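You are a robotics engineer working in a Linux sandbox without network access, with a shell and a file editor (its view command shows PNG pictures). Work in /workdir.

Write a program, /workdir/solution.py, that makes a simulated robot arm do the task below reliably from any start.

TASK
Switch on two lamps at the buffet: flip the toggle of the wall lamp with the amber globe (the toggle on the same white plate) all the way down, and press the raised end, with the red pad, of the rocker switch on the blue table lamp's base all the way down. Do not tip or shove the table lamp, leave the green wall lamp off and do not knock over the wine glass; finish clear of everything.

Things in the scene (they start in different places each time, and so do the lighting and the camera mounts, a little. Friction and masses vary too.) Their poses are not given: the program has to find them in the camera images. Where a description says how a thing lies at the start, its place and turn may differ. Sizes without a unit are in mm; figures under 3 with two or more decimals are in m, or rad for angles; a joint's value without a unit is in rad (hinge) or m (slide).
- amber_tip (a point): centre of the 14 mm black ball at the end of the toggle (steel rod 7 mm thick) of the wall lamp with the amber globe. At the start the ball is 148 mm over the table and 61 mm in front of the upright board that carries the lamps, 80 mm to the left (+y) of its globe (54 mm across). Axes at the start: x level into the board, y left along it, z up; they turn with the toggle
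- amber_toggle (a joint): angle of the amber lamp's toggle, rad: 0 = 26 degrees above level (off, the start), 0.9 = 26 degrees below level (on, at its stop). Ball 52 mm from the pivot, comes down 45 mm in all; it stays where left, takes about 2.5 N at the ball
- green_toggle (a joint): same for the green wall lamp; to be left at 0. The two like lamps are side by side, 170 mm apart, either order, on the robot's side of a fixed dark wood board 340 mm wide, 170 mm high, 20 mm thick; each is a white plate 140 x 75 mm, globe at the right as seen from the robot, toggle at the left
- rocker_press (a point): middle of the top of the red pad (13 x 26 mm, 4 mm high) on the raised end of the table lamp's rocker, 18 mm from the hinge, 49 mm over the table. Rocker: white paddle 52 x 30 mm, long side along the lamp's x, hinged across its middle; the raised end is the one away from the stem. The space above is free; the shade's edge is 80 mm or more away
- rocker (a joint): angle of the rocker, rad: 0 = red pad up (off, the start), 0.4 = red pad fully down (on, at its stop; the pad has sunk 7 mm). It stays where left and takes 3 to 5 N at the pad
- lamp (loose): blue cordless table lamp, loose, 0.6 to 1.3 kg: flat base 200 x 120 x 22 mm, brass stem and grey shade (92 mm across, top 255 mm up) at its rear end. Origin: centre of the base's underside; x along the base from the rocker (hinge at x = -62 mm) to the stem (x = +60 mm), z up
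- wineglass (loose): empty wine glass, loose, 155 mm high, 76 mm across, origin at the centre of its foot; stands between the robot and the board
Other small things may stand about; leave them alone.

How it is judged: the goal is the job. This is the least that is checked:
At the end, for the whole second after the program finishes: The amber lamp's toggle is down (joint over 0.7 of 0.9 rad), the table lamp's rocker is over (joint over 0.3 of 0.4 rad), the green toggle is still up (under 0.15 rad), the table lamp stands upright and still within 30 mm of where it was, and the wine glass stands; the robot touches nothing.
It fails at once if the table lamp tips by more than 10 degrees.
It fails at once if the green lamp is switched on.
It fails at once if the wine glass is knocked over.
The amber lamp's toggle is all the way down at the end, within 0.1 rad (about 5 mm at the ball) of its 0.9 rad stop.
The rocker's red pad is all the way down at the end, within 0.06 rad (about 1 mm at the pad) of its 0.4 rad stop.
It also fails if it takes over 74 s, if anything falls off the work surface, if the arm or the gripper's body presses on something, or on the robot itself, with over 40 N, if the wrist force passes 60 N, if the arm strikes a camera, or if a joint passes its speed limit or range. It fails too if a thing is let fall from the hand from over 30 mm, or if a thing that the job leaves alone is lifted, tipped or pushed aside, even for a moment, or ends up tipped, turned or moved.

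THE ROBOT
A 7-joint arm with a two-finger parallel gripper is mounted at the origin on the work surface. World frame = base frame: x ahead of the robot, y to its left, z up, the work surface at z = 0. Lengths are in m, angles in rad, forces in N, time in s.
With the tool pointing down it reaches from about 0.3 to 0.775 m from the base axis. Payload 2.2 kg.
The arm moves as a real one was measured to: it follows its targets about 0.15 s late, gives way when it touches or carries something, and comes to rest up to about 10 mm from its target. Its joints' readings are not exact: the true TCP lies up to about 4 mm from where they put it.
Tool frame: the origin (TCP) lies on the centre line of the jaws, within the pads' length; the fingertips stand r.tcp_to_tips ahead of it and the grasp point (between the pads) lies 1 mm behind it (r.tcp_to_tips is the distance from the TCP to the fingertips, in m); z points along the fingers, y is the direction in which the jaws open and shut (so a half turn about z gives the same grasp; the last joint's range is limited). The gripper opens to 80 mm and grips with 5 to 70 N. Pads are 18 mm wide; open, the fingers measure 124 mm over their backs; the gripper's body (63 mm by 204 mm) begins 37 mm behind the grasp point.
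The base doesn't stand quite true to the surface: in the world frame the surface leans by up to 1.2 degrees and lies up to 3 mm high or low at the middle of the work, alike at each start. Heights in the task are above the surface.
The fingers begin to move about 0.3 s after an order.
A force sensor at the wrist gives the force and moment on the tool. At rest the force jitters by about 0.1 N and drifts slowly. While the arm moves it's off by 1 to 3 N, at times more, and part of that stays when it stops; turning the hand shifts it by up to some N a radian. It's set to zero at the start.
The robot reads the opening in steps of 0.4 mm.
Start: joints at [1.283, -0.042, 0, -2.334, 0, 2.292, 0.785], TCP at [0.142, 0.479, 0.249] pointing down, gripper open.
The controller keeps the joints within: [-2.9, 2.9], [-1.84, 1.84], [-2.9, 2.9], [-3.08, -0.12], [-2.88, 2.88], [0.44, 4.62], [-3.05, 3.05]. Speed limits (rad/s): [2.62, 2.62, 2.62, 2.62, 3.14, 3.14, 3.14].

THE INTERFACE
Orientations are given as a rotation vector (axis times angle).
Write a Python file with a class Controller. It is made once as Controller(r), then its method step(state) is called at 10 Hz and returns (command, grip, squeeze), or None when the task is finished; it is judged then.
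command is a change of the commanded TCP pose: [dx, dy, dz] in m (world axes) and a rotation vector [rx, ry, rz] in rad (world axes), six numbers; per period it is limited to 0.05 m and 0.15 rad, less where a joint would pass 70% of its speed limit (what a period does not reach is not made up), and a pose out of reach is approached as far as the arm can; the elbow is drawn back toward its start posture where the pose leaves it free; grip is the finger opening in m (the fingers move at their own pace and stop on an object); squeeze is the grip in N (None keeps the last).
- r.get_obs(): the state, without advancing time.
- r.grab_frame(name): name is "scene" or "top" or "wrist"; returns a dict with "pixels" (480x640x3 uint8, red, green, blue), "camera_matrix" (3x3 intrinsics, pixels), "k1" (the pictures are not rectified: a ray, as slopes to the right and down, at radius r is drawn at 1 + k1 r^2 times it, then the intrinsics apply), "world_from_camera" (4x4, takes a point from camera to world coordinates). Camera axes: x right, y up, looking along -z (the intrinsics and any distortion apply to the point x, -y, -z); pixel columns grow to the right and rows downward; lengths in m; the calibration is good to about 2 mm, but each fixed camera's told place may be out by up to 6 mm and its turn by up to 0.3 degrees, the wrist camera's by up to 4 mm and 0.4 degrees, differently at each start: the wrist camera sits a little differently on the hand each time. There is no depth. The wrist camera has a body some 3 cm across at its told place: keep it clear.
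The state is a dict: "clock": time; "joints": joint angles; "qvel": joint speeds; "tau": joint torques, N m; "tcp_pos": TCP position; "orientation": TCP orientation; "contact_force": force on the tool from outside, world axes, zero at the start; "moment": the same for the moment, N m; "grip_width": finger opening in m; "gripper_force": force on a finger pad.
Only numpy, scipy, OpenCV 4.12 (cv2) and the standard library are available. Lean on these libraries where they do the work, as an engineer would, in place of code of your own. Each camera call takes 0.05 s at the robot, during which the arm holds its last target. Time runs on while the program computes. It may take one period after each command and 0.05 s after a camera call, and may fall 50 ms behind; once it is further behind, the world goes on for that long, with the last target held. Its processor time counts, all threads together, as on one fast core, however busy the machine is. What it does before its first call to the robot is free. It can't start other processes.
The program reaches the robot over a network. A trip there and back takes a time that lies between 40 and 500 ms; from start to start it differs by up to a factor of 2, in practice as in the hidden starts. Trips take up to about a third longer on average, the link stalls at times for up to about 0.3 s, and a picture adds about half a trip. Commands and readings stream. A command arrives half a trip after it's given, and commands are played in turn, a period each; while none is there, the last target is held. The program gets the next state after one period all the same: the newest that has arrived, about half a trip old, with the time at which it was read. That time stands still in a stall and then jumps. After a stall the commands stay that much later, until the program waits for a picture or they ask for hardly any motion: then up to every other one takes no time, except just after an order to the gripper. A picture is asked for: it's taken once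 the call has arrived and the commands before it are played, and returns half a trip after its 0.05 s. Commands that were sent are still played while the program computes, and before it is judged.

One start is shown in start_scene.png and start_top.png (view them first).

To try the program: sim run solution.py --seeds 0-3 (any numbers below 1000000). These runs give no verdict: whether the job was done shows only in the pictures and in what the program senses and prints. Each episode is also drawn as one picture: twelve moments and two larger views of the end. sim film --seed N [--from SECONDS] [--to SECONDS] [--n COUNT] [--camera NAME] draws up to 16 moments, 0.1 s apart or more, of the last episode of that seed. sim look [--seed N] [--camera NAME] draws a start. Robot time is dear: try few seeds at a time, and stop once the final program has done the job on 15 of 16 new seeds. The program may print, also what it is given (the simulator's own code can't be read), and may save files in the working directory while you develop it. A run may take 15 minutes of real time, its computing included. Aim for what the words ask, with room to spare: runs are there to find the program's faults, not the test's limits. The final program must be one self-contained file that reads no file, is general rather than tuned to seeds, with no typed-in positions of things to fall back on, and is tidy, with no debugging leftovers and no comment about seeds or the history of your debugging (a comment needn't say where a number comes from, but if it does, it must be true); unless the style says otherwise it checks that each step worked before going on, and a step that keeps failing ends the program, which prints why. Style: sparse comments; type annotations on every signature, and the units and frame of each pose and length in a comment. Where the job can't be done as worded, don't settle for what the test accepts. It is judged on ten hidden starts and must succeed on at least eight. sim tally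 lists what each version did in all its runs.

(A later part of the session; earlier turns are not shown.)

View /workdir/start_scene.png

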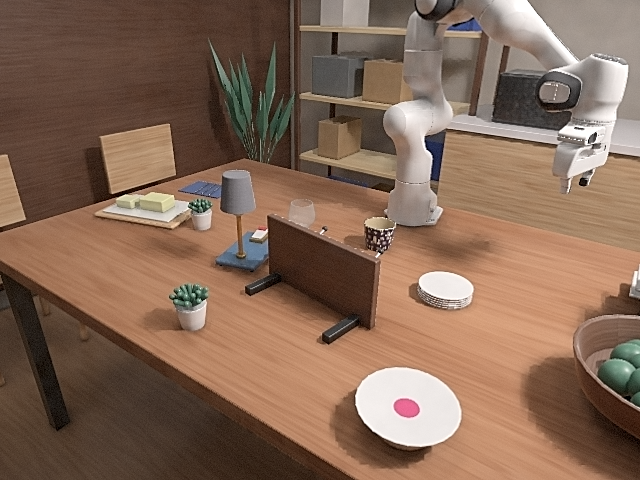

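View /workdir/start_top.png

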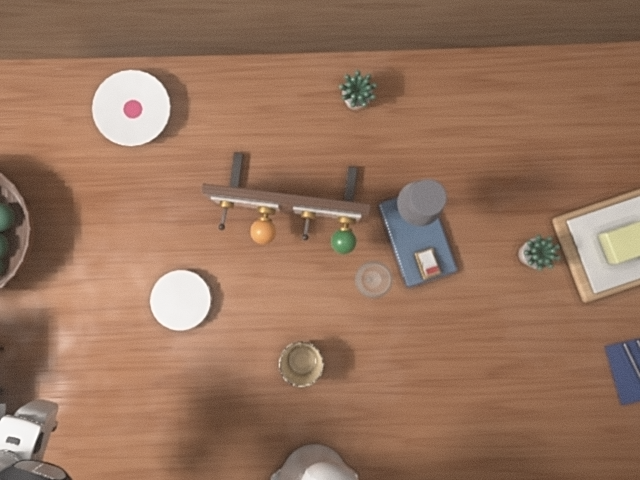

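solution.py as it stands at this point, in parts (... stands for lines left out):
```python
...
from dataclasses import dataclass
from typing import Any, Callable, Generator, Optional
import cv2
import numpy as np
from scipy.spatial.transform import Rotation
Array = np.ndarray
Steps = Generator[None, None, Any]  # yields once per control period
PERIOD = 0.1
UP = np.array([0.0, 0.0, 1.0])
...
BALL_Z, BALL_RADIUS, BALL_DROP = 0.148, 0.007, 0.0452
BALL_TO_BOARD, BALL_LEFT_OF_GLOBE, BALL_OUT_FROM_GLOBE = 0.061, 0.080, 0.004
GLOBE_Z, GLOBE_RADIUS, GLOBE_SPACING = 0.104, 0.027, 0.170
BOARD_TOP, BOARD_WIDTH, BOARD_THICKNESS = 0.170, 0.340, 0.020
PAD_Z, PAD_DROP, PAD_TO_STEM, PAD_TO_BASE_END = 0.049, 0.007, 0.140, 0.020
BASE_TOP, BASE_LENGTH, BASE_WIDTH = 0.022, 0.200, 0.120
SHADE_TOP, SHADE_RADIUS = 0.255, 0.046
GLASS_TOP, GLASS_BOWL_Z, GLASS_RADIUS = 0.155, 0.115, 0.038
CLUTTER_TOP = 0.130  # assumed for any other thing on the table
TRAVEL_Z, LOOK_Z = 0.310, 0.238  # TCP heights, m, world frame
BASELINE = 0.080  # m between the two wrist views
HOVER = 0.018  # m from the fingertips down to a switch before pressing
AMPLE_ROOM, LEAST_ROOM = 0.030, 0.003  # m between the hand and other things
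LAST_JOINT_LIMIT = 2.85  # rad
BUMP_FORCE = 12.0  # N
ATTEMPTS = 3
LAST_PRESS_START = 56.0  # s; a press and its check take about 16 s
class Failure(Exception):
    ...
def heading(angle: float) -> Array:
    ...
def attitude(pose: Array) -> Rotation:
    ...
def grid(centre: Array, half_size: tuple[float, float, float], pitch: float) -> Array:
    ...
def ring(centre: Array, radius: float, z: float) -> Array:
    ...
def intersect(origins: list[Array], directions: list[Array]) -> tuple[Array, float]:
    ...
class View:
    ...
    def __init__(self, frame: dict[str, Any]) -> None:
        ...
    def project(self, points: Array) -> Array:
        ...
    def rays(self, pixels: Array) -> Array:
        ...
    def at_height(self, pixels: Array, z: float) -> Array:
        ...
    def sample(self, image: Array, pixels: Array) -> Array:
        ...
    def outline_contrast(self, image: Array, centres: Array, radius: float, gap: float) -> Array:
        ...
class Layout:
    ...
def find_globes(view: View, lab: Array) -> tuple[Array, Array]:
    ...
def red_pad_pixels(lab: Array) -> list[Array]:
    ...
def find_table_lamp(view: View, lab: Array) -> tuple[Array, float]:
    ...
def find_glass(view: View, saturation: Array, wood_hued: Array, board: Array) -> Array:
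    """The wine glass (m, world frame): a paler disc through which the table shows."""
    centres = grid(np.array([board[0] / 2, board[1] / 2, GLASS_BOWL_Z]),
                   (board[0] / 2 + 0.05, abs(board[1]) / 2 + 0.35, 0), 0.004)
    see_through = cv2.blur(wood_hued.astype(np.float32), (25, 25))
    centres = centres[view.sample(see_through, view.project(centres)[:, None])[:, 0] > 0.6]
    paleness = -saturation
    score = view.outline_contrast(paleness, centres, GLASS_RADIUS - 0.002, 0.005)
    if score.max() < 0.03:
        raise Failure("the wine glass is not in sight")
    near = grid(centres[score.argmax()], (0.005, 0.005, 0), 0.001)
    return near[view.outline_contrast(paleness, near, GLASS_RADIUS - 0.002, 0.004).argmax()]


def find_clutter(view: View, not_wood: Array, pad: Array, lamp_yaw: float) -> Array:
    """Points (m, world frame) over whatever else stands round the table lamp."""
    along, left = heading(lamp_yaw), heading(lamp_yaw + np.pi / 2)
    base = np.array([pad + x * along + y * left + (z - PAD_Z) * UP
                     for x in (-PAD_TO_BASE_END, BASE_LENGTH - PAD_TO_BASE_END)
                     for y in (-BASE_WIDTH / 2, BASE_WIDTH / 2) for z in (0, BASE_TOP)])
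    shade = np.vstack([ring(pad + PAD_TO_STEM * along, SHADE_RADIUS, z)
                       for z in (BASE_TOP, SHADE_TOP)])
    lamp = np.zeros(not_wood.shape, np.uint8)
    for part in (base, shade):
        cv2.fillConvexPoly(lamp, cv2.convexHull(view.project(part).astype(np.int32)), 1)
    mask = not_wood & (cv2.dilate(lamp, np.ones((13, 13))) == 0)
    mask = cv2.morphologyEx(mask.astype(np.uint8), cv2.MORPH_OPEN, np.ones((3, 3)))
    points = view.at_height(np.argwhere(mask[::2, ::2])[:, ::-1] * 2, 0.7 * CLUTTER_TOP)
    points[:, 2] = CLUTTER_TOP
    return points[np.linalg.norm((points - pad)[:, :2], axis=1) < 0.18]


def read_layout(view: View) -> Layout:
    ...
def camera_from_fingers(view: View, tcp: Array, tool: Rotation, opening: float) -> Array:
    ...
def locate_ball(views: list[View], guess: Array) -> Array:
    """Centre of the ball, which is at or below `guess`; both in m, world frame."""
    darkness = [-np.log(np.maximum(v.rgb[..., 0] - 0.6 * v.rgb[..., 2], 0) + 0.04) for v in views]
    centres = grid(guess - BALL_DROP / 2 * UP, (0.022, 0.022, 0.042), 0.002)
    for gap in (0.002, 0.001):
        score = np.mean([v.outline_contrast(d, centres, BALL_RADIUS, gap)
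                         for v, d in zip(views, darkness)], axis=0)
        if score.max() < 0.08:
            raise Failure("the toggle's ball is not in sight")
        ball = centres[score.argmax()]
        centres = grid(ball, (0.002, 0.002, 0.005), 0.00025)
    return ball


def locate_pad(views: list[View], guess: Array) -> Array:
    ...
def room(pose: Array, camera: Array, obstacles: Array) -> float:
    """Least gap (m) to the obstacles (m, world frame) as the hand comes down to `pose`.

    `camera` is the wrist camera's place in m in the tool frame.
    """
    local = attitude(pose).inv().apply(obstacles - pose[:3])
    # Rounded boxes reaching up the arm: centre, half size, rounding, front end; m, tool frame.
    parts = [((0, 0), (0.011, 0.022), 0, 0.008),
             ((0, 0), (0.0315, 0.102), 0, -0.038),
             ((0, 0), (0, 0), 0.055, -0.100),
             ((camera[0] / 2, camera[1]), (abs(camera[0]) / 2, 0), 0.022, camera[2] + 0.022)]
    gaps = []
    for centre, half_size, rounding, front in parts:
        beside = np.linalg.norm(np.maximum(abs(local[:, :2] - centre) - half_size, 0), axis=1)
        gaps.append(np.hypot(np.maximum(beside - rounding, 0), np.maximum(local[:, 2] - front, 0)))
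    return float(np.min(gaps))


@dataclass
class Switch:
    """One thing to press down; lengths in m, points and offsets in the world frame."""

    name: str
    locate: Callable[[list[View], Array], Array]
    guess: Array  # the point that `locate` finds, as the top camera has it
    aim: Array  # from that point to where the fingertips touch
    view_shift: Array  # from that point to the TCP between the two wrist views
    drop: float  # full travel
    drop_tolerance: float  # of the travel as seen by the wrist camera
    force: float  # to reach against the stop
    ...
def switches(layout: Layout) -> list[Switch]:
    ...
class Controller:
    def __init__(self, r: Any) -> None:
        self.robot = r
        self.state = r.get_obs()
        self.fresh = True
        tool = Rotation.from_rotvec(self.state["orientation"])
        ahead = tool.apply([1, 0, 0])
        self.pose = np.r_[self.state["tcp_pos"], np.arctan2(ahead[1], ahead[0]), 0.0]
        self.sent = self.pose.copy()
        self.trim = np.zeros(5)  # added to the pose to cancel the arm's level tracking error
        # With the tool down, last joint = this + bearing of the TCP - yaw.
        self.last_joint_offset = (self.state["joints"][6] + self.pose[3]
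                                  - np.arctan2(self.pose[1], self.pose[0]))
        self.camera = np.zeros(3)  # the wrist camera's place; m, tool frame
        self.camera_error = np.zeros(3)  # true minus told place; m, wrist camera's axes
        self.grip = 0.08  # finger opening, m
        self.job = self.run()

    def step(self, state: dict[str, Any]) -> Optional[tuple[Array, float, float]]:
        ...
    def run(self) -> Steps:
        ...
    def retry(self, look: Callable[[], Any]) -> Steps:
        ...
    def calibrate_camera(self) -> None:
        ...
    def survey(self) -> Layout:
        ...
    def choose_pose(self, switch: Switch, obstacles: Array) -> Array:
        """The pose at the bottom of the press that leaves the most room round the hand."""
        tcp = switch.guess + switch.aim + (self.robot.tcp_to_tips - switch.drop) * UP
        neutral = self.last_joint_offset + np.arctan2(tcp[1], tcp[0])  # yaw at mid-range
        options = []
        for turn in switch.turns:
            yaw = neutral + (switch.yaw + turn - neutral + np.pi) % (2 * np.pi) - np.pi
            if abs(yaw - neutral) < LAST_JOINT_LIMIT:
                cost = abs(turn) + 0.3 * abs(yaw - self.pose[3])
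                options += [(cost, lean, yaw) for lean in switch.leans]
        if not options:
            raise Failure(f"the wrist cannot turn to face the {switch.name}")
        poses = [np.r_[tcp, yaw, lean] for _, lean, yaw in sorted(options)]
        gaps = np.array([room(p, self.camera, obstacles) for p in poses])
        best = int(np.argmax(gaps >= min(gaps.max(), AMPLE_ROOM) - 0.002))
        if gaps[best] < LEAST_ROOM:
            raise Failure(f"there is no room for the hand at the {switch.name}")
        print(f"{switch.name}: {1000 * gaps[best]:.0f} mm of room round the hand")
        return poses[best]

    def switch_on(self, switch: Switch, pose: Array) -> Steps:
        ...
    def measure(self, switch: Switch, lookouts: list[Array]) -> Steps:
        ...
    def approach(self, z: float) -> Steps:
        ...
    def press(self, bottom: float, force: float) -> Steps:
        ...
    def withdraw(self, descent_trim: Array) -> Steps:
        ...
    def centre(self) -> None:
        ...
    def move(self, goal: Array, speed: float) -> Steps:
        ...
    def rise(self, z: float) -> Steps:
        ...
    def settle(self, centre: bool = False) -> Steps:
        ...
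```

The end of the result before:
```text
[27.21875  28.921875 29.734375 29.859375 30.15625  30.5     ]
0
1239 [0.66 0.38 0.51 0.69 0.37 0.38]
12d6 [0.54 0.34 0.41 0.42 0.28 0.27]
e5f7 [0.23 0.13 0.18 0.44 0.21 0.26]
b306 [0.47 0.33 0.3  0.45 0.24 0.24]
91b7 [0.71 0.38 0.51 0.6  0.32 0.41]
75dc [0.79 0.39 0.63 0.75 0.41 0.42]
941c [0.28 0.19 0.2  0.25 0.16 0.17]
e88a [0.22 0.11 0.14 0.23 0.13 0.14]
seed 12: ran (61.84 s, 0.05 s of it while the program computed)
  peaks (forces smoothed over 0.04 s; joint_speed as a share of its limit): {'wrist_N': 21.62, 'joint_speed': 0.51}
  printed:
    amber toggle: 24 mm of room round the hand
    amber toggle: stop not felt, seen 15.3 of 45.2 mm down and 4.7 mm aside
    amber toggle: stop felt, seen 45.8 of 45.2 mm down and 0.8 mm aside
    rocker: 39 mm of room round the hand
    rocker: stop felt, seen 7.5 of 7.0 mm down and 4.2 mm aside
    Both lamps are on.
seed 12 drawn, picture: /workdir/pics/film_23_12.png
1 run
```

```bash
cd /workdir/dev; cat > t7.py <<'E'
import pickle,sys,glob,numpy as np,cv2
sys.path.insert(0,'/workdir'); import solution as S
rows=[]
for n in sys.argv[1:]:
    log,fr,marks,ce=pickle.load(open(f'/workdir/data/r_{n}.pkl','rb'))
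    V=[S.View(f[1]) for f in fr[2:]]
    for v in V: v.eye+=v.axes@ce
    L=S.read_layout(S.View(fr[1][1])); o=[]
    for vs in (V[:2],V[2:4]):
        b=S.locate_ball(vs,L.ball)
        for v in vs:
            p=v.project(b); u,w=np.rint(p).astype(int); c=v.rgb[w-35:w+35,u-35:u+35]
            d=-np.log(np.maximum(c[...,0]-.6*c[...,2],0)+.04); d=np.dstack([(d-1.2)/2]*3)
            for x in (c[...,::-1]*1.6,d):
                x=cv2.resize(np.clip(x*255,0,255).astype(np.uint8),None,fx=3,fy=3)
                cv2.circle(x,(106,106),int(3*338*.007/((b-v.eye)@v.axes[:,2])),(0,255,255)); o.append(x)
    rows.append(np.hstack(o))
cv2.imwrite('../a.png',np.vstack(rows))
E
python3 t7.py e88a e5f7 941c b306
```

View /workdir/a.png

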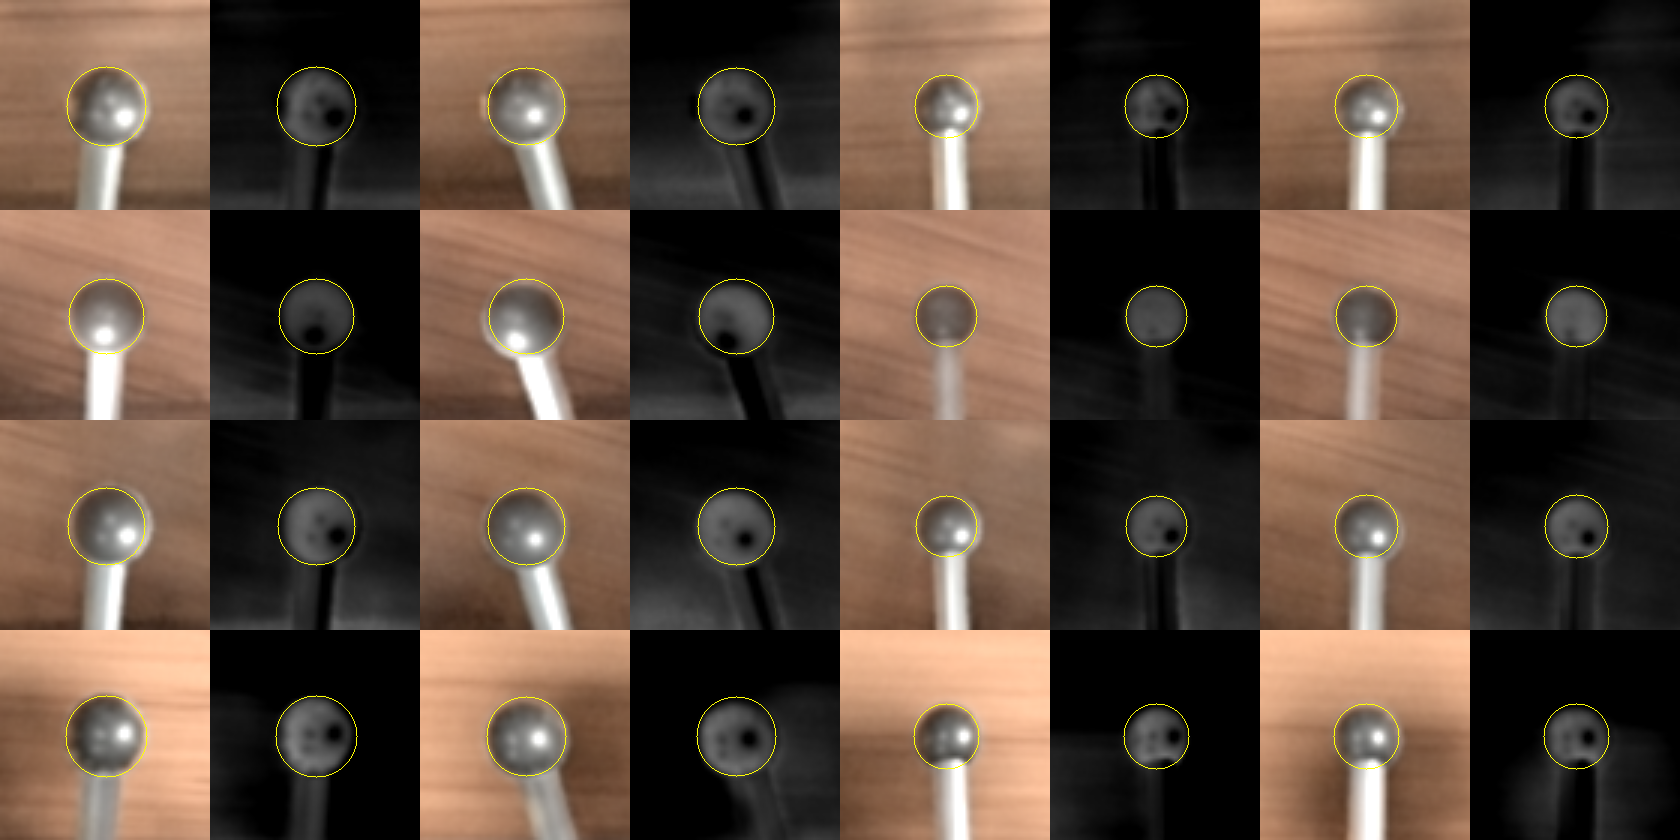

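```bash
cd /workdir/dev; cat > t8.py <<'E'
import pickle,sys,glob,numpy as np
sys.path.insert(0,'/workdir'); import solution as S
for n in glob.glob('/workdir/data/r_*.pkl'):
    log,fr,marks,ce=pickle.load(open(n,'rb'))
    V=[S.View(f[1]) for f in fr[2:]]
    for v in V: v.eye+=v.axes@ce
    L=S.read_layout(S.View(fr[1][1])); line=''
    for k in (.6,.75,.85,.92):
        o=[];B=[]
        for vs in (V[:2],V[2:4]):
            D=[-np.log(np.maximum(v.rgb[...,0]-k*v.rgb[...,2],0)+.04) for v in vs]
            c=S.grid(L.ball-.0226*S.UP,(.022,.022,.042),.002)
            sc=np.mean([v.outline_contrast(d,c,.007,.002) for v,d in zip(vs,D)],0); b=c[sc.argmax()]
            far=(np.linalg.norm((c-b)[:,:2],axis=1)>.012)
            c=S.grid(b,(.002,.002,.005),.00025); s2=np.mean([v.outline_contrast(d,c,.007,.001) for v,d in zip(vs,D)],0)
            o+=[s2.max(),sc.max(),sc[far].max()]; B.append(c[s2.argmax()])
        line+=' | %.2f %.2f %.2f %.1f'%(min(o[0],o[3]),min(o[1],o[4]),max(o[2],o[5]),1e3*(B[0]-B[1])[2])
    print(n[-8:-4],line)
E
python3 t8.py
```

```text
1239  | 0.38 0.66 0.24 46.0 | 0.38 0.72 0.29 46.5 | 0.39 0.74 0.33 45.7 | 0.40 0.73 0.36 46.0
12d6  | 0.27 0.42 0.26 46.5 | 0.28 0.46 0.28 46.8 | 0.29 0.49 0.30 45.8 | 0.31 0.52 0.31 46.0
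e5f7  | 0.18 0.23 0.12 44.5 | 0.24 0.34 0.14 44.8 | 0.28 0.44 0.18 45.8 | 0.29 0.49 0.23 45.8
b306  | 0.24 0.45 0.16 46.2 | 0.28 0.53 0.19 46.5 | 0.30 0.57 0.25 47.2 | 0.34 0.60 0.30 46.7
91b7  | 0.41 0.60 0.22 47.2 | 0.41 0.63 0.27 47.2 | 0.40 0.66 0.32 47.2 | 0.39 0.67 0.38 46.5
75dc  | 0.42 0.75 0.28 45.0 | 0.42 0.76 0.32 45.3 | 0.43 0.77 0.35 45.3 | 0.44 0.77 0.39 44.8
941c  | 0.17 0.25 0.16 44.5 | 0.21 0.35 0.20 45.3 | 0.25 0.44 0.24 44.8 | 0.28 0.52 0.26 44.0
e88a  | 0.14 0.22 0.13 44.8 | 0.17 0.32 0.14 45.0 | 0.20 0.39 0.19 46.5 | 0.23 0.44 0.22 45.5
```

```bash
cd /workdir; python3 - <<'E'
s=open('solution.py').read()
a='''    darkness = [-np.log(np.maximum(v.rgb[..., 0] - 0.6 * v.rgb[..., 2], 0) + 0.04) for v in views]
'''
assert a in s
s=s.replace(a,'''    # High where the picture is dark or grey, so that the ball's gloss matters little.
    blackness = [-np.log(np.maximum(v.rgb[..., 0] - 0.9 * v.rgb[..., 2], 0) + 0.04) for v in views]
''').replace('''outline_contrast(d, centres, BALL_RADIUS, gap)
                         for v, d in zip(views, darkness)]''','''outline_contrast(b, centres, BALL_RADIUS, gap)
                         for v, b in zip(views, blackness)]''')
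s=s.replace('''    drop: float  # full travel
    drop_tolerance: float  # of the travel as seen by the wrist camera
    force: float  # to reach against the stop''','''    drop: float  # full travel, m
    drop_tolerance: float  # on the travel as seen by the wrist camera, m
    force: float  # to reach against the stop, N''')
s=s.replace('''        self.pose = np.r_[self.state["tcp_pos"], np.arctan2(ahead[1], ahead[0]), 0.0]
        self.sent = self.pose.copy()
        self.trim = np.zeros(5)  # added to the pose to cancel the arm's level tracking error''','''        # The wanted pose, the one last sent, and a trim against the level tracking error;
        # m and rad, world frame.
        self.pose = np.r_[self.state["tcp_pos"], np.arctan2(ahead[1], ahead[0]), 0.0]
        self.sent = self.pose.copy()
        self.trim = np.zeros(5)''')
s=s.replace('''"""The pose at the bottom of the press that leaves the most room round the hand."""''','''"""A pose at the bottom of the press, clear of `obstacles`; both in m, world frame."""''')
s=s.replace('''    """The wine glass (m, world frame): a paler disc through which the table shows."""''','''    """The wine glass: a pale, see-through disc between robot and `board`; m, world frame."""''')
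s=s.replace('''"""Points (m, world frame) over whatever else stands round the table lamp."""''','''"""Points over whatever else stands round the table lamp's `pad`; m, world frame."""''')
open('solution.py','w').write(s)
E
awk 'length>100' solution.py; sed -n '/^class Switch/,$p' solution.py; sim run solution.py --seeds 1000-1007
```

```text
class Switch:
    """One thing to press down; lengths in m, points and offsets in the world frame."""

    name: str
    locate: Callable[[list[View], Array], Array]
    guess: Array  # the point that `locate` finds, as the top camera has it
    aim: Array  # from that point to where the fingertips touch
    view_shift: Array  # from that point to the TCP between the two wrist views
    drop: float  # full travel, m
    drop_tolerance: float  # on the travel as seen by the wrist camera, m
    force: float  # to reach against the stop, N
    yaw: float  # preferred yaw of the hand
    turns: Array  # departures from it that may be used to gain room
    leans: Array  # likewise


def switches(layout: Layout) -> list[Switch]:
    inward = heading(layout.board_yaw)
    return [
        Switch("amber toggle", locate_ball, layout.ball, BALL_RADIUS * UP - 0.002 * inward,
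               view_shift=0.045 * inward, drop=BALL_DROP, drop_tolerance=0.004, force=9.0,
               yaw=layout.board_yaw + np.pi, turns=np.zeros(1), leans=np.radians([0, 4, 8])),
        Switch("rocker", locate_pad, layout.pad, 0.003 * UP,
               view_shift=np.zeros(3), drop=PAD_DROP, drop_tolerance=0.003, force=15.0,
               yaw=layout.lamp_yaw + np.pi, turns=np.radians(np.arange(-175, 185, 5)),
               leans=np.zeros(1)),
    ]


class Controller:
    def __init__(self, r: Any) -> None:
        self.robot = r
        self.state = r.get_obs()
        self.fresh = True
        tool = Rotation.from_rotvec(self.state["orientation"])
        ahead = tool.apply([1, 0, 0])
        # The wanted pose, the one last sent, and a trim against the level tracking error;
        # m and rad, world frame.
        self.pose = np.r_[self.state["tcp_pos"], np.arctan2(ahead[1], ahead[0]), 0.0]
        self.sent = self.pose.copy()
        self.trim = np.zeros(5)
        # With the tool down, last joint = this + bearing of the TCP - yaw.
        self.last_joint_offset = (self.state["joints"][6] + self.pose[3]
                                  - np.arctan2(self.pose[1], self.pose[0]))
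        self.camera = np.zeros(3)  # the wrist camera's place; m, tool frame
        self.camera_error = np.zeros(3)  # true minus told place; m, wrist camera's axes
        self.grip = 0.08  # finger opening, m
        self.job = self.run()

    def step(self, state: dict[str, Any]) -> Optional[tuple[Array, float, float]]:
        self.fresh = state["clock"] > self.state["clock"]
        self.state = state
        try:
            next(self.job)
        except StopIteration:
            return None
        target = self.pose + self.trim
        turn = (attitude(target) * attitude(self.sent).inv()).as_rotvec()
        command = np.r_[target[:3] - self.sent[:3], turn]
        self.sent = target
        return command, self.grip, 20.0

    def run(self) -> Steps:
        try:
            yield from self.retry(self.calibrate_camera)
            self.grip = 0.0
            layout = yield from self.retry(self.survey)
            for switch in switches(layout):
                yield from self.switch_on(switch, self.choose_pose(switch, layout.obstacles))
            print("Both lamps are on.")
        except Failure as failure:
            print(f"Stopped: {failure}.")
        yield from self.rise(TRAVEL_Z)
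        for _ in range(5):
            yield

    def retry(self, look: Callable[[], Any]) -> Steps:
        for _ in range(ATTEMPTS - 1):
            try:
                return look()
            except Failure:
                yield
        return look()

    def calibrate_camera(self) -> None:
        view = View(self.robot.grab_frame("wrist"))
        tcp, tool = self.state["tcp_pos"], Rotation.from_rotvec(self.state["orientation"])
        self.camera = camera_from_fingers(view, tcp, tool, self.state["grip_width"])
        self.camera_error = (tcp + tool.apply(self.camera) - view.eye) @ view.axes
        if np.linalg.norm(self.camera_error) > 0.009:
            raise Failure("the fingertips are not where the wrist camera should see them")

    def survey(self) -> Layout:
        return read_layout(View(self.robot.grab_frame("top")))

    def choose_pose(self, switch: Switch, obstacles: Array) -> Array:
        """A pose at the bottom of the press, clear of `obstacles`; both in m, world frame."""
        tcp = switch.guess + switch.aim + (self.robot.tcp_to_tips - switch.drop) * UP
        neutral = self.last_joint_offset + np.arctan2(tcp[1], tcp[0])  # yaw at mid-range
        options = []
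        for turn in switch.turns:
            yaw = neutral + (switch.yaw + turn - neutral + np.pi) % (2 * np.pi) - np.pi
            if abs(yaw - neutral) < LAST_JOINT_LIMIT:
                cost = abs(turn) + 0.3 * abs(yaw - self.pose[3])
                options += [(cost, lean, yaw) for lean in switch.leans]
        if not options:
            raise Failure(f"the wrist cannot turn to face the {switch.name}")
        poses = [np.r_[tcp, yaw, lean] for _, lean, yaw in sorted(options)]
        gaps = np.array([room(p, self.camera, obstacles) for p in poses])
        best = int(np.argmax(gaps >= min(gaps.max(), AMPLE_ROOM) - 0.002))
        if gaps[best] < LEAST_ROOM:
            raise Failure(f"there is no room for the hand at the {switch.name}")
        print(f"{switch.name}: {1000 * gaps[best]:.0f} mm of room round the hand")
        return poses[best]

    def switch_on(self, switch: Switch, pose: Array) -> Steps:
        """Press the switch, with the yaw and lean of `pose`, until it is seen to be down."""
        yield from self.rise(TRAVEL_Z)
        side = heading(pose[3] + np.pi / 2) * BASELINE / 2
        lookouts = [np.r_[(switch.guess + switch.view_shift + s)[:2], LOOK_Z, pose[3], 0.0]
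                    for s in (side, -side)]
        yield from self.move(np.r_[pose[:2], TRAVEL_Z, pose[3], 0.0], 0.3)
        start = point = yield from self.measure(switch, lookouts)
        for _ in range(ATTEMPTS):
            if self.state["clock"] > LAST_PRESS_START:
                raise Failure(f"no time is left to press the {switch.name}")
            touch = point + switch.aim + self.robot.tcp_to_tips * UP
            bottom = touch[2] + start[2] - point[2] - switch.drop
            yield from self.move(np.r_[touch[:2], LOOK_Z, pose[3:]], 0.2)
            yield from self.approach(touch[2] + HOVER)
            descent_trim = self.trim[:2].copy()
            at_stop = yield from self.press(bottom, switch.force)
            yield from self.withdraw(descent_trim)
            point = yield from self.measure(switch, lookouts)
            drop = start[2] - point[2]
            print(f"{switch.name}: stop {'felt' if at_stop else 'not felt'}, seen "
                  f"{1000 * drop:.1f} of {1000 * switch.drop:.1f} mm down and "
                  f"{1000 * np.linalg.norm((point - start)[:2]):.1f} mm aside")
            if at_stop and drop > switch.drop - switch.drop_tolerance:
                return
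        raise Failure(f"the {switch.name} did not go all the way down")

    def measure(self, switch: Switch, lookouts: list[Array]) -> Steps:
        """Returns the switch's point (m, world frame) as seen from the lookout poses."""
        for attempt in range(ATTEMPTS):
            views = []
            for lookout in lookouts:
                yield from self.move(lookout + np.r_[attempt * 0.015 * heading(lookout[3]), 0, 0],
                                     0.2)
                yield from self.settle()
                view = View(self.robot.grab_frame("wrist"))
                view.eye += view.axes @ self.camera_error
                views.append(view)
            try:
                return switch.locate(views, switch.guess)
            except Failure:
                if attempt == ATTEMPTS - 1:
                    raise

    def approach(self, z: float) -> Steps:
        """Go straight down to the TCP height z (m, world frame), keeping lined up."""
        yield from self.settle(centre=True)
        rest = np.array(self.state["contact_force"])
        for _ in self.move(np.r_[self.pose[:2], z, self.pose[3:]], 0.12):
            if np.linalg.norm(self.state["contact_force"] - rest) > BUMP_FORCE:
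                raise Failure("the hand met something on the way down")
            self.centre()
            yield
        yield from self.settle(centre=True)

    def press(self, bottom: float, force: float) -> Steps:
        """Push down; returns whether `force` was met near TCP height `bottom` (m, world frame)."""
        rest = np.array(self.state["contact_force"])
        held = 0
        deadline = self.state["clock"] + 10.0
        while held < 3:
            load = self.state["contact_force"] - rest
            push = load[2]
            height = self.state["tcp_pos"][2]
            if height < bottom - 0.010 or self.state["clock"] > deadline:
                return False
            if self.fresh:
                held = held + 1 if push > force else 0
                speed = 0.022 if self.pose[2] > bottom else 0.008  # m/s
                self.pose[2] -= PERIOD * speed * np.clip(2 * (1.2 - push / force), -1, 1)
                if push < 0.4 * force and (push < 2.0 or height > bottom + 0.012):
                    self.centre()
                else:  # give way sideways, so as not to drag or shove
                    self.trim[:2] += np.clip(0.00012 * load[:2], -0.0006, 0.0006)
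            yield
        return bool(height < bottom + 0.0045)

    def withdraw(self, descent_trim: Array) -> Steps:
        """Lift straight off; `descent_trim` (m, world x and y) kept the way down straight."""
        # The joints' friction changes sign on the way up, and with it the radial error.
        radial = self.pose[:2] / np.linalg.norm(self.pose[:2])
        change = descent_trim - 2 * (descent_trim @ radial) * radial - self.trim[:2]
        for count, _ in enumerate(self.move(np.r_[self.pose[:2], LOOK_Z, self.pose[3:]], 0.12)):
            if count < 5:
                self.trim[:2] += change / 5
            else:
                self.centre()
            yield

    def centre(self) -> None:
        """Work off a little of the level tracking error."""
        if self.fresh:
            error = self.pose[:2] - self.state["tcp_pos"][:2]
            self.trim[:2] = np.clip(self.trim[:2] + 0.12 * error, -0.012, 0.012)

    def move(self, goal: Array, speed: float) -> Steps:
        """Ease along a straight line to the pose `goal` at no more than `speed` (m/s)."""
        start, way = self.pose.copy(), goal - self.pose
        duration = 1.5 * max(np.linalg.norm(way[:3]) / speed, np.linalg.norm(way[3:]) / 1.2)
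        for u in np.linspace(0, 1, int(np.ceil(duration / PERIOD)) + 1)[1:]:
            self.pose = start + way * u * u * (3 - 2 * u)
            yield

    def rise(self, z: float) -> Steps:
        """Go straight up to the TCP height z (m, world frame)."""
        yield from self.move(np.r_[self.pose[:2], z, self.pose[3:]], 0.15)

    def settle(self, centre: bool = False) -> Steps:
        """Wait until the arm rests near its pose; with `centre`, also line it up in x and y."""
        for count in range(40):
            error = self.pose[:3] - self.state["tcp_pos"]
            near = np.linalg.norm(error) < 0.015
            still = np.abs(self.state["qvel"]).max() < 0.025
            lined_up = not centre or np.linalg.norm(error[:2]) < 0.0012 or count > 15
            if count >= 3 and self.fresh and near and still and lined_up:
                return
            if centre and near and count >= 3:
                self.centre()
            yield
            if count == 20 and self.fresh and still and not near:
                self.sent[:3] += np.clip(-error, -0.04, 0.04)  # resend what a speed limit cut off
        if not near:
            raise Failure("the arm does not reach its pose")
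seed 1000: ran (47.72 s, 0.07 s of it while the program computed)
  peaks (forces smoothed over 0.04 s; joint_speed as a share of its limit): {'wrist_N': 21.52, 'joint_speed': 0.52}
  printed:
    amber toggle: 25 mm of room round the hand
    amber toggle: stop felt, seen 44.3 of 45.2 mm down and 0.5 mm aside
    rocker: 39 mm of room round the hand
    rocker: stop felt, seen 7.3 of 7.0 mm down and 4.3 mm aside
    Both lamps are on.
seed 1001: ran (48.5 s, 0.12 s of it while the program computed)
  peaks (forces smoothed over 0.04 s; joint_speed as a share of its limit): {'wrist_N': 21.67, 'joint_speed': 0.52}
  printed:
    amber toggle: 25 mm of room round the hand
    amber toggle: stop felt, seen 46.0 of 45.2 mm down and 0.9 mm aside
    rocker: 39 mm of room round the hand
    rocker: stop felt, seen 8.2 of 7.0 mm down and 4.0 mm aside
    Both lamps are on.
seed 1002: ran (47.58 s, 0.14 s of it while the program computed)
  peaks (forces smoothed over 0.04 s; joint_speed as a share of its limit): {'wrist_N': 20.52, 'joint_speed': 0.48}
  printed:
    amber toggle: 25 mm of room round the hand
    amber toggle: stop felt, seen 46.0 of 45.2 mm down and 1.2 mm aside
    rocker: 28 mm of room round the hand
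    rocker: stop felt, seen 8.3 of 7.0 mm down and 3.9 mm aside
    Both lamps are on.
seed 1003: ran (51.41 s, 0.12 s of it while the program computed)
  peaks (forces smoothed over 0.04 s; joint_speed as a share of its limit): {'wrist_N': 20.4, 'joint_speed': 0.48}
  printed:
    amber toggle: 25 mm of room round the hand
    amber toggle: stop felt, seen 45.0 of 45.2 mm down and 1.0 mm aside
    rocker: 32 mm of room round the hand
    rocker: stop felt, seen 7.3 of 7.0 mm down and 4.2 mm aside
    Both lamps are on.
seed 1004: ran (50.15 s, 0.12 s of it while the program computed)
  peaks (forces smoothed over 0.04 s; joint_speed as a share of its limit): {'wrist_N': 21.98, 'joint_speed': 0.51}
  printed:
    amber toggle: 25 mm of room round the hand
    amber toggle: stop felt, seen 45.8 of 45.2 mm down and 0.6 mm aside
    rocker: 39 mm of room round the hand
    rocker: stop felt, seen 7.8 of 7.0 mm down and 4.0 mm aside
    Both lamps are on.
seed 1005: ran (50.72 s, 0.08 s of it while the program computed)
  peaks (forces smoothed over 0.04 s; joint_speed as a share of its limit): {'wrist_N': 21.63, 'joint_speed': 0.49}
  printed:
    amber toggle: 25 mm of room round the hand
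    amber toggle: stop felt, seen 46.0 of 45.2 mm down and 1.0 mm aside
    rocker: 39 mm of room round the hand
    rocker: stop felt, seen 8.8 of 7.0 mm down and 3.7 mm aside
    Both lamps are on.
seed 1006: ran (50.13 s, 0.18 s of it while the program computed)
  peaks (forces smoothed over 0.04 s; joint_speed as a share of its limit): {'wrist_N': 21.49, 'joint_speed': 0.48}
  printed:
    amber toggle: 25 mm of room round the hand
    amber toggle: stop felt, seen 45.8 of 45.2 mm down and 0.8 mm aside
    rocker: 21 mm of room round the hand
    rocker: stop felt, seen 8.1 of 7.0 mm down and 3.9 mm aside
    Both lamps are on.
seed 1007: ran (49.84 s, 0.12 s of it while the program computed)
  peaks (forces smoothed over 0.04 s; joint_speed as a share of its limit): {'wrist_N': 22.55, 'joint_speed': 0.53}
  printed:
    amber toggle: 23 mm of room round the hand
    amber toggle: stop felt, seen 45.5 of 45.2 mm down and 0.8 mm aside
    rocker: 39 mm of room round the hand
    rocker: stop felt, seen 8.6 of 7.0 mm down and 3.8 mm aside
    Both lamps are on.
seed 1000 drawn, picture: /workdir/pics/film_31_1000.png
seed 1001 drawn, picture: /workdir/pics/film_31_1001.png
seed 1002 drawn, picture: /workdir/pics/film_31_1002.png
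seed 1003 drawn, picture: /workdir/pics/film_31_1003.png
seed 1004 drawn, picture: /workdir/pics/film_31_1004.png
seed 1005 drawn, picture: /workdir/pics/film_31_1005.png
seed 1006 drawn, picture: /workdir/pics/film_31_1006.png
seed 1007 drawn, picture: /workdir/pics/film_31_1007.png
8 run
```

```bash
cd /workdir; sim run solution.py --seeds 1008-1015 | grep -v -e drawn -e printed; sim tally; cd dev; cat > t9.py <<'E'
import sys,pickle; sys.path.insert(0,'..')
import solution as S, numpy as np, cv2
d=pickle.load(open('../data/p0.pkl','rb')); J=[];Rr=[]
for i in range(160):
    f=dict(d['top']); f['pixels']=cv2.imread(f'../data/look_{i}.png')[...,::-1].copy(); L=S.read_layout(S.View(f))
    J.append(.785+np.arctan2(L.ball[1],L.ball[0])-L.board_yaw-np.pi); Rr.append(np.hypot(*L.ball[:2]))
print(np.sort(J)[:5],np.sort(Rr)[-5:])
E
python3 t9.py; cd ..; python3 -c "
import cv2,glob,numpy as np
T=[]
for s in range(1000,1016):
  m=cv2.imread(sorted(glob.glob(f'pics/film_*_{s}.png'))[-1])[675:]
  T.append(np.hstack([m[20:330,100:500],m[70:380,660:1140]]))
for k in range(2): cv2.imwrite('ab'[k]+'.png',np.vstack([np.hstack(T[8*k+j:8*k+j+2]) for j in range(0,8,2)]))"
```

View /workdir/a.png

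View /workdir/b.png

```text
seed 1008: ran (3.68 s)
  peaks (forces smoothed over 0.04 s; joint_speed as a share of its limit): {'wrist_N': 0.92, 'joint_speed': 0.11}
    Stopped: the fingertips are not in sight.
seed 1009: ran (50.93 s, 0.17 s of it while the program computed)
  peaks (forces smoothed over 0.04 s; joint_speed as a share of its limit): {'wrist_N': 21.4, 'joint_speed': 0.54}
    amber toggle: 25 mm of room round the hand
    amber toggle: stop felt, seen 46.2 of 45.2 mm down and 0.8 mm aside
    rocker: 39 mm of room round the hand
    rocker: stop felt, seen 7.7 of 7.0 mm down and 4.1 mm aside
    Both lamps are on.
seed 1010: ran (52.16 s, 0.23 s of it while the program computed)
  peaks (forces smoothed over 0.04 s; joint_speed as a share of its limit): {'wrist_N': 22.62, 'joint_speed': 0.46}
    amber toggle: 25 mm of room round the hand
    amber toggle: stop felt, seen 44.7 of 45.2 mm down and 0.8 mm aside
    rocker: 33 mm of room round the hand
    rocker: stop felt, seen 8.2 of 7.0 mm down and 4.1 mm aside
    Both lamps are on.
seed 1011: ran (49.33 s, 0.17 s of it while the program computed)
  peaks (forces smoothed over 0.04 s; joint_speed as a share of its limit): {'wrist_N': 22.31, 'joint_speed': 0.51}
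    amber toggle: 25 mm of room round the hand
    amber toggle: stop felt, seen 45.3 of 45.2 mm down and 0.6 mm aside
    rocker: 39 mm of room round the hand
    rocker: stop felt, seen 7.1 of 7.0 mm down and 4.2 mm aside
    Both lamps are on.
seed 1012: ran (50.24 s, 0.13 s of it while the program computed)
  peaks (forces smoothed over 0.04 s; joint_speed as a share of its limit): {'wrist_N': 22.13, 'joint_speed': 0.47}
    amber toggle: 25 mm of room round the hand
    amber toggle: stop felt, seen 45.8 of 45.2 mm down and 0.8 mm aside
    rocker: 39 mm of room round the hand
    rocker: stop felt, seen 7.1 of 7.0 mm down and 4.1 mm aside
    Both lamps are on.
seed 1013: ran (49.4 s, 0.11 s of it while the program computed)
  peaks (forces smoothed over 0.04 s; joint_speed as a share of its limit): {'wrist_N': 21.47, 'joint_speed': 0.54}
    amber toggle: 25 mm of room round the hand
    amber toggle: stop felt, seen 45.5 of 45.2 mm down and 0.5 mm aside
    rocker: 39 mm of room round the hand
    rocker: stop felt, seen 8.6 of 7.0 mm down and 3.9 mm aside
    Both lamps are on.
seed 1014: ran (49.85 s, 0.15 s of it while the program computed)
  peaks (forces smoothed over 0.04 s; joint_speed as a share of its limit): {'wrist_N': 21.13, 'joint_speed': 0.49}
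    amber toggle: 25 mm of room round the hand
    amber toggle: stop felt, seen 46.0 of 45.2 mm down and 1.1 mm aside
    rocker: 39 mm of room round the hand
    rocker: stop felt, seen 8.9 of 7.0 mm down and 3.8 mm aside
    Both lamps are on.
seed 1015: ran (49.35 s, 0.17 s of it while the program computed)
  peaks (forces smoothed over 0.04 s; joint_speed as a share of its limit): {'wrist_N': 21.07, 'joint_speed': 0.48}
    amber toggle: 25 mm of room round the hand
    amber toggle: stop felt, seen 45.8 of 45.2 mm down and 0.9 mm aside
    rocker: 39 mm of room round the hand
    rocker: stop felt, seen 7.4 of 7.0 mm down and 4.1 mm aside
    Both lamps are on.
8 run
version 1, dev/probe0.py: 1 runs, on seeds 0; peak wrist force 0 N, highest fall 0 mm, largest shift of a thing to be left alone 0 mm
version 2, dev/probe1.py: 1 runs, on seeds 0; peak wrist force 1 N, highest fall 0 mm, largest shift of a thing to be left alone 0 mm
version 3, dev/probe2.py: 12 runs, on seeds 1-12; peak wrist force 0 N, highest fall 0 mm, largest shift of a thing to be left alone 0 mm
version 4, dev/logged.py: 1 runs, on seeds 0; peak wrist force 18 N, highest fall 0 mm, largest shift of a thing to be left alone 0 mm
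version 5, dev/logged.py: 4 runs, on seeds 1,61,102,133; peak wrist force 23 N, highest fall 0 mm, largest shift of a thing to be left alone 0 mm
version 6, dev/logged.py: 3 runs, on seeds 35,45,82; peak wrist force 21 N, highest fall 0 mm, largest shift of a thing to be left alone 0 mm
version 7, dev/fault.py: 1 runs, on seeds 12; peak wrist force 22 N, highest fall 0 mm, largest shift of a thing to be left alone 0 mm
version 8, solution.py as it stands: 16 runs, on seeds 1000-1015; peak wrist force 23 N, highest fall 0 mm, largest shift of a thing to be left alone 0 mm
[-2.61539229 -2.60900583 -2.54901536 -2.51842794 -2.51431278] [0.67649784 0.67791255 0.67910665 0.68183177 0.69220017]
```

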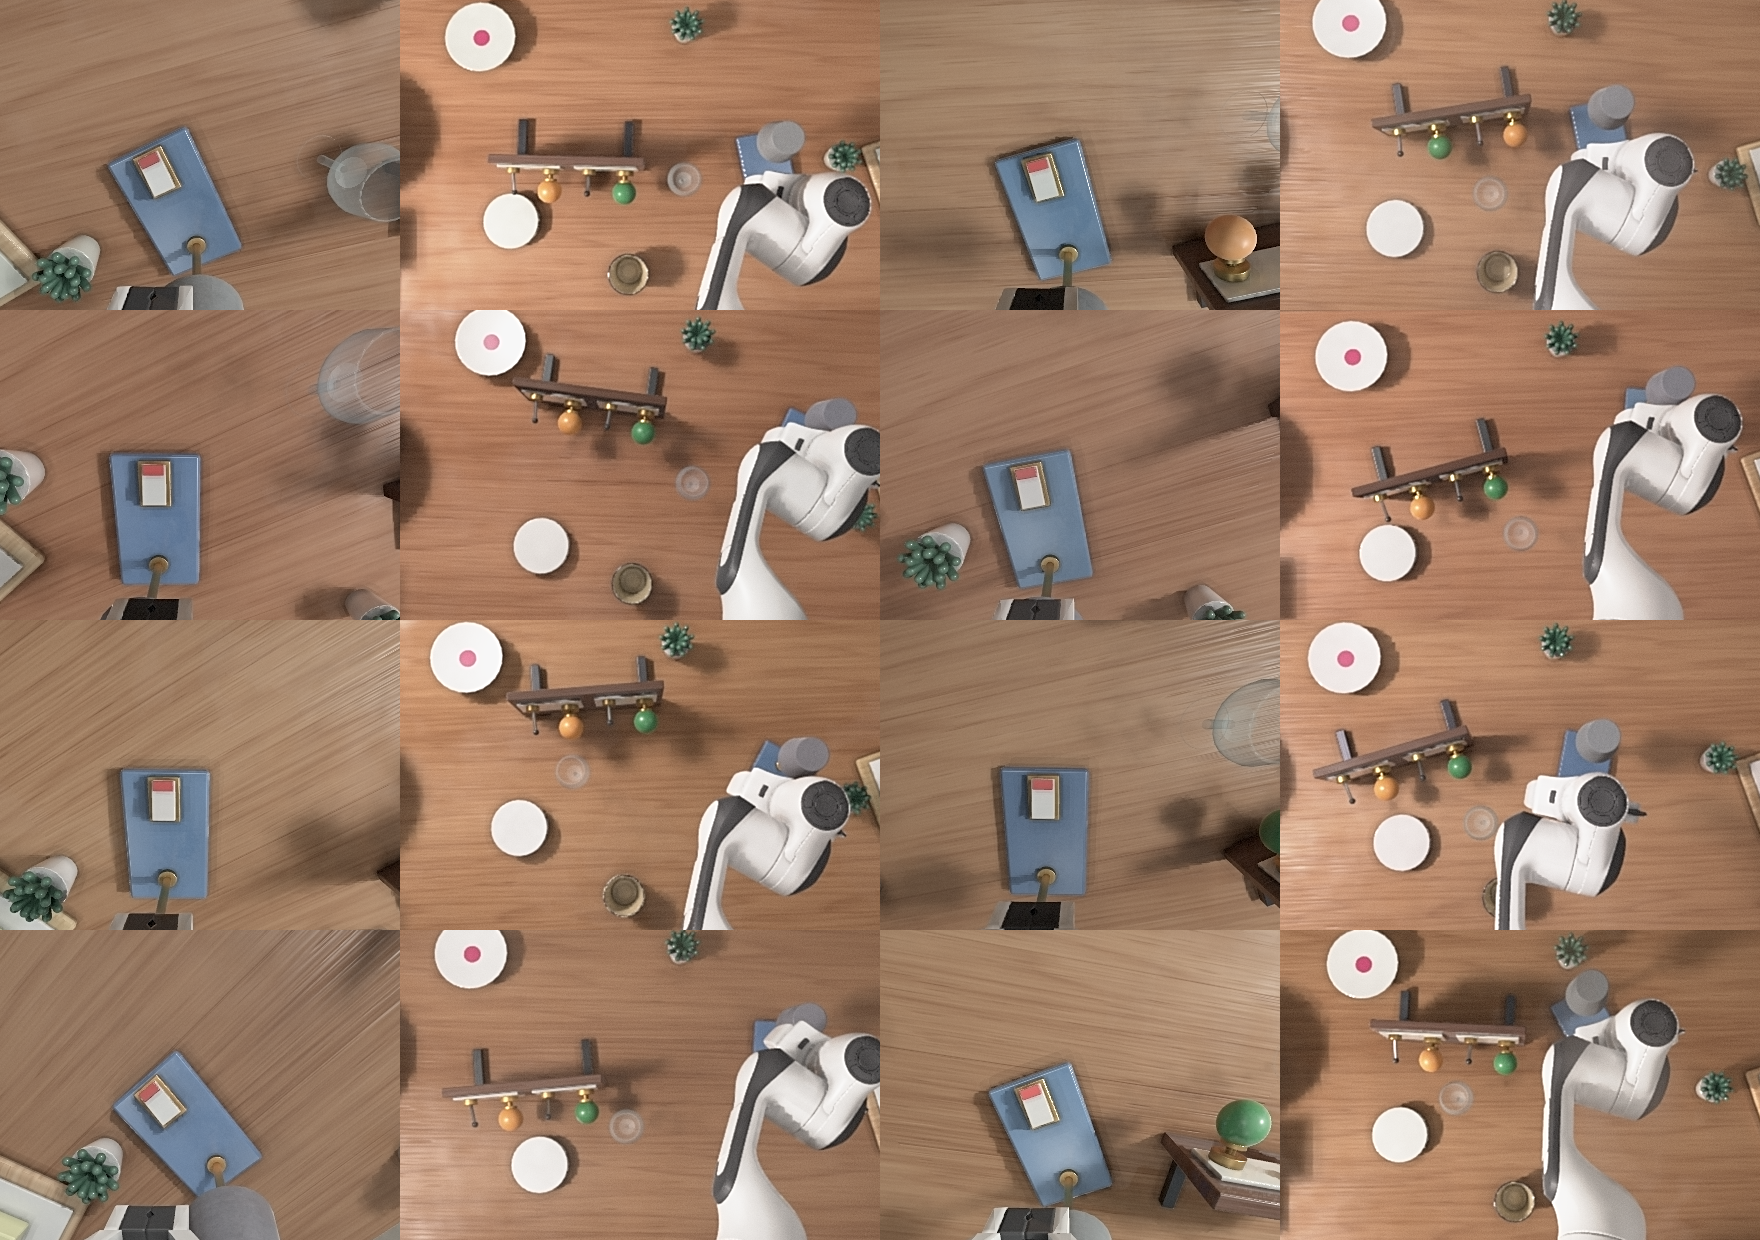

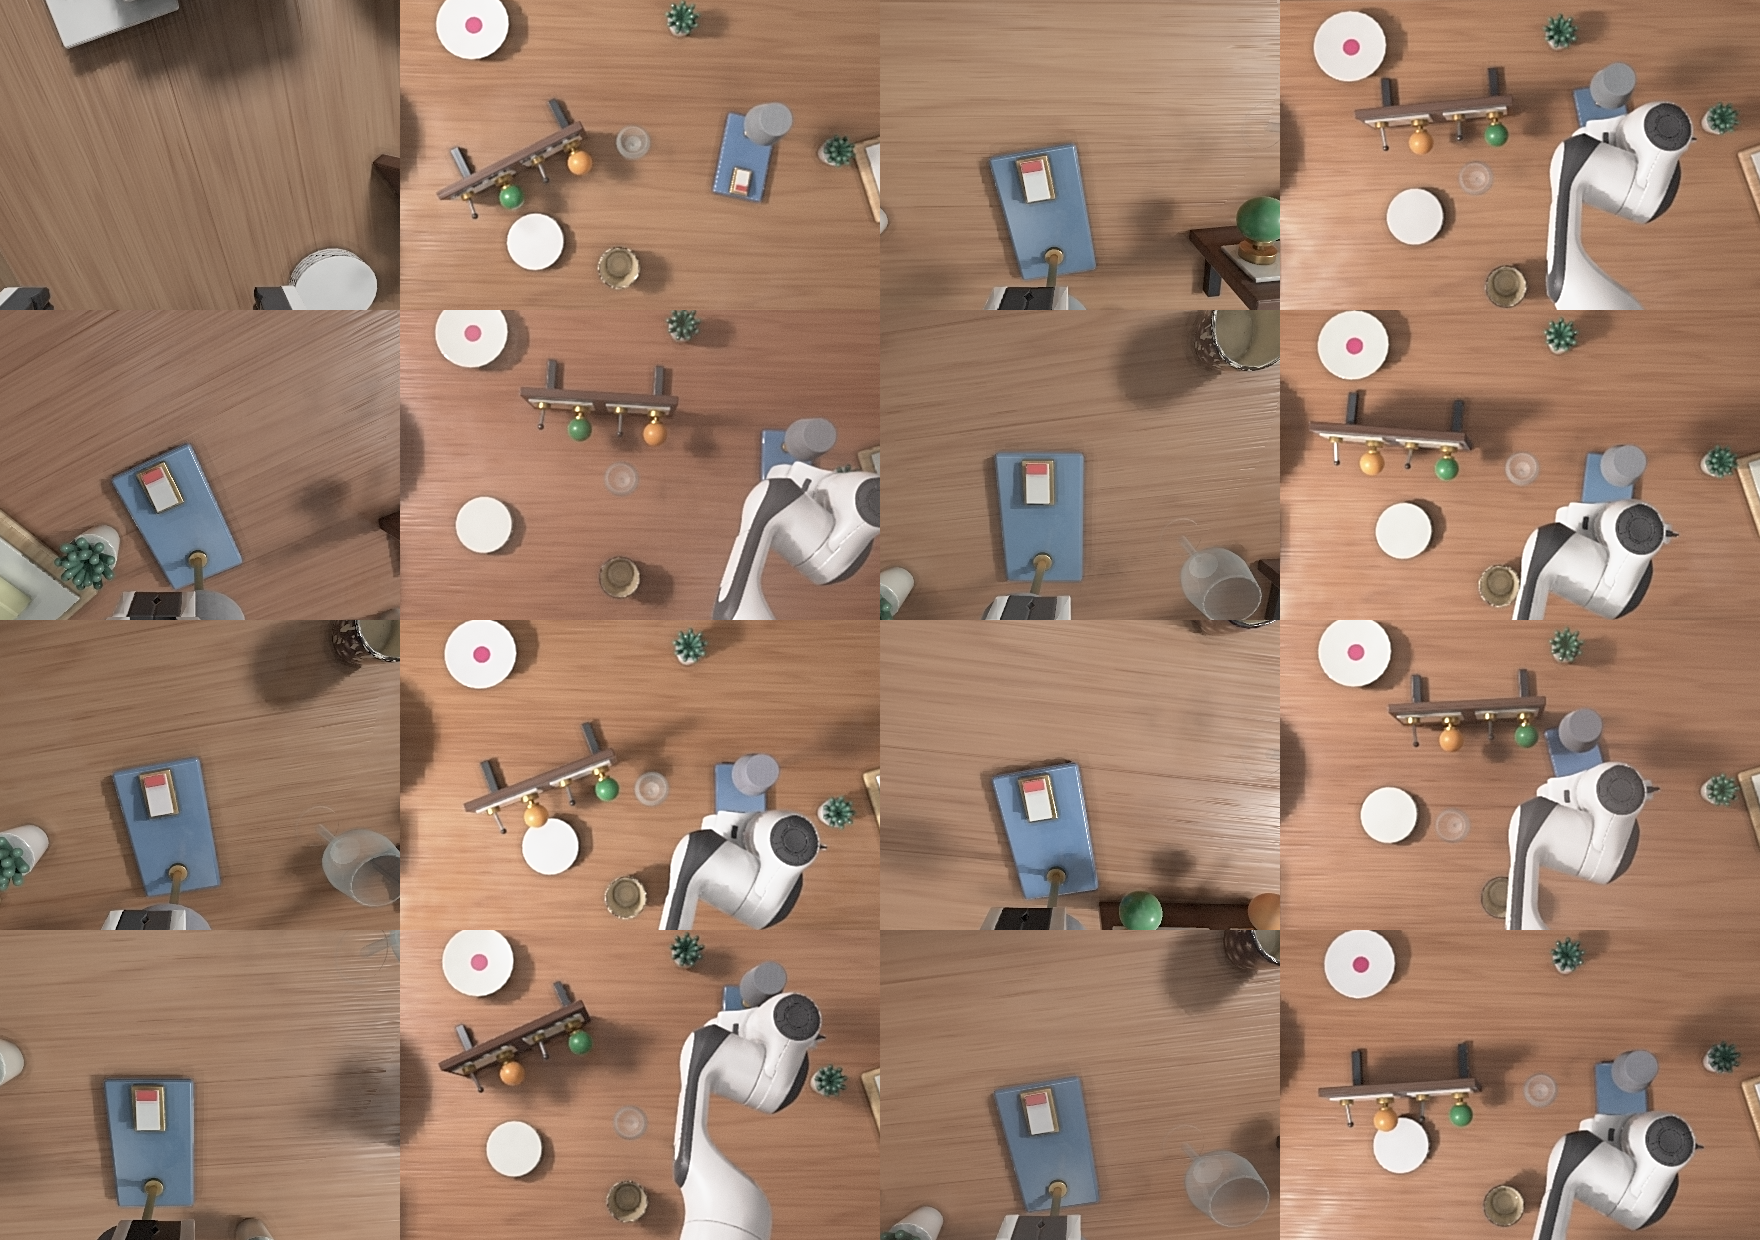

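```bash
cd /workdir; for s in 1008 $(seq 200 349); do p=$(sim look --seed $s --camera wrist | cut -d' ' -f2); mv $p data/w_$s.png; done; cd dev; cat > t10.py <<'E'
import sys,pickle; sys.path.insert(0,'..')
import solution as S, numpy as np, cv2
from scipy.spatial.transform import Rotation
d=pickle.load(open('../data/s_0.pkl','rb')); st=d['st']; tool=Rotation.from_rotvec(st['orientation']); E=[];bad=[]
for i in [1008]+list(range(200,350)):
    f=dict(d['wrist']); f['pixels']=cv2.imread(f'../data/w_{i}.png')[...,::-1].copy(); v=S.View(f)
    try:
        c=S.camera_from_fingers(v,st['tcp_pos'],tool,st['grip_width']); E.append(1e3*(c-tool.inv().apply(v.eye-st['tcp_pos'])))
    except S.Failure: bad.append(i)
E=np.array(E); print(bad,E.mean(0),E.std(0),np.sort(np.linalg.norm(E,axis=1))[-5:])
cv2.imwrite('../a.png',np.vstack([cv2.imread(f'../data/w_{i}.png')[250:450] for i in bad[:8]]))
E
python3 t10.py
```

View /workdir/a.png

```text
[1008, 223] [-0.09208573 -0.02873599 -0.20465919] [1.86101961 1.71439665 1.52555019] [4.39844861 4.44066344 4.46927784 4.52943696 4.82057909]
```

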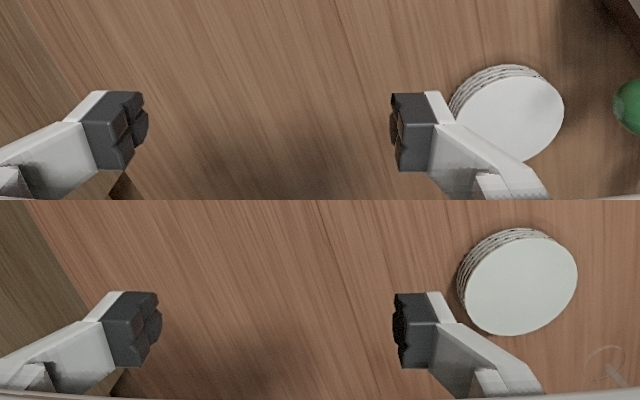

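```bash
cd /workdir; rm -rf a.png b.png c.png m?.png out.txt __pycache__ data dev; ls; sim tally | tail -1
```

```text
pics
solution.py
start_scene.png
start_top.png
version 8, solution.py as it stands: 16 runs, on seeds 1000-1015; peak wrist force 23 N, highest fall 0 mm, largest shift of a thing to be left alone 0 mm
```

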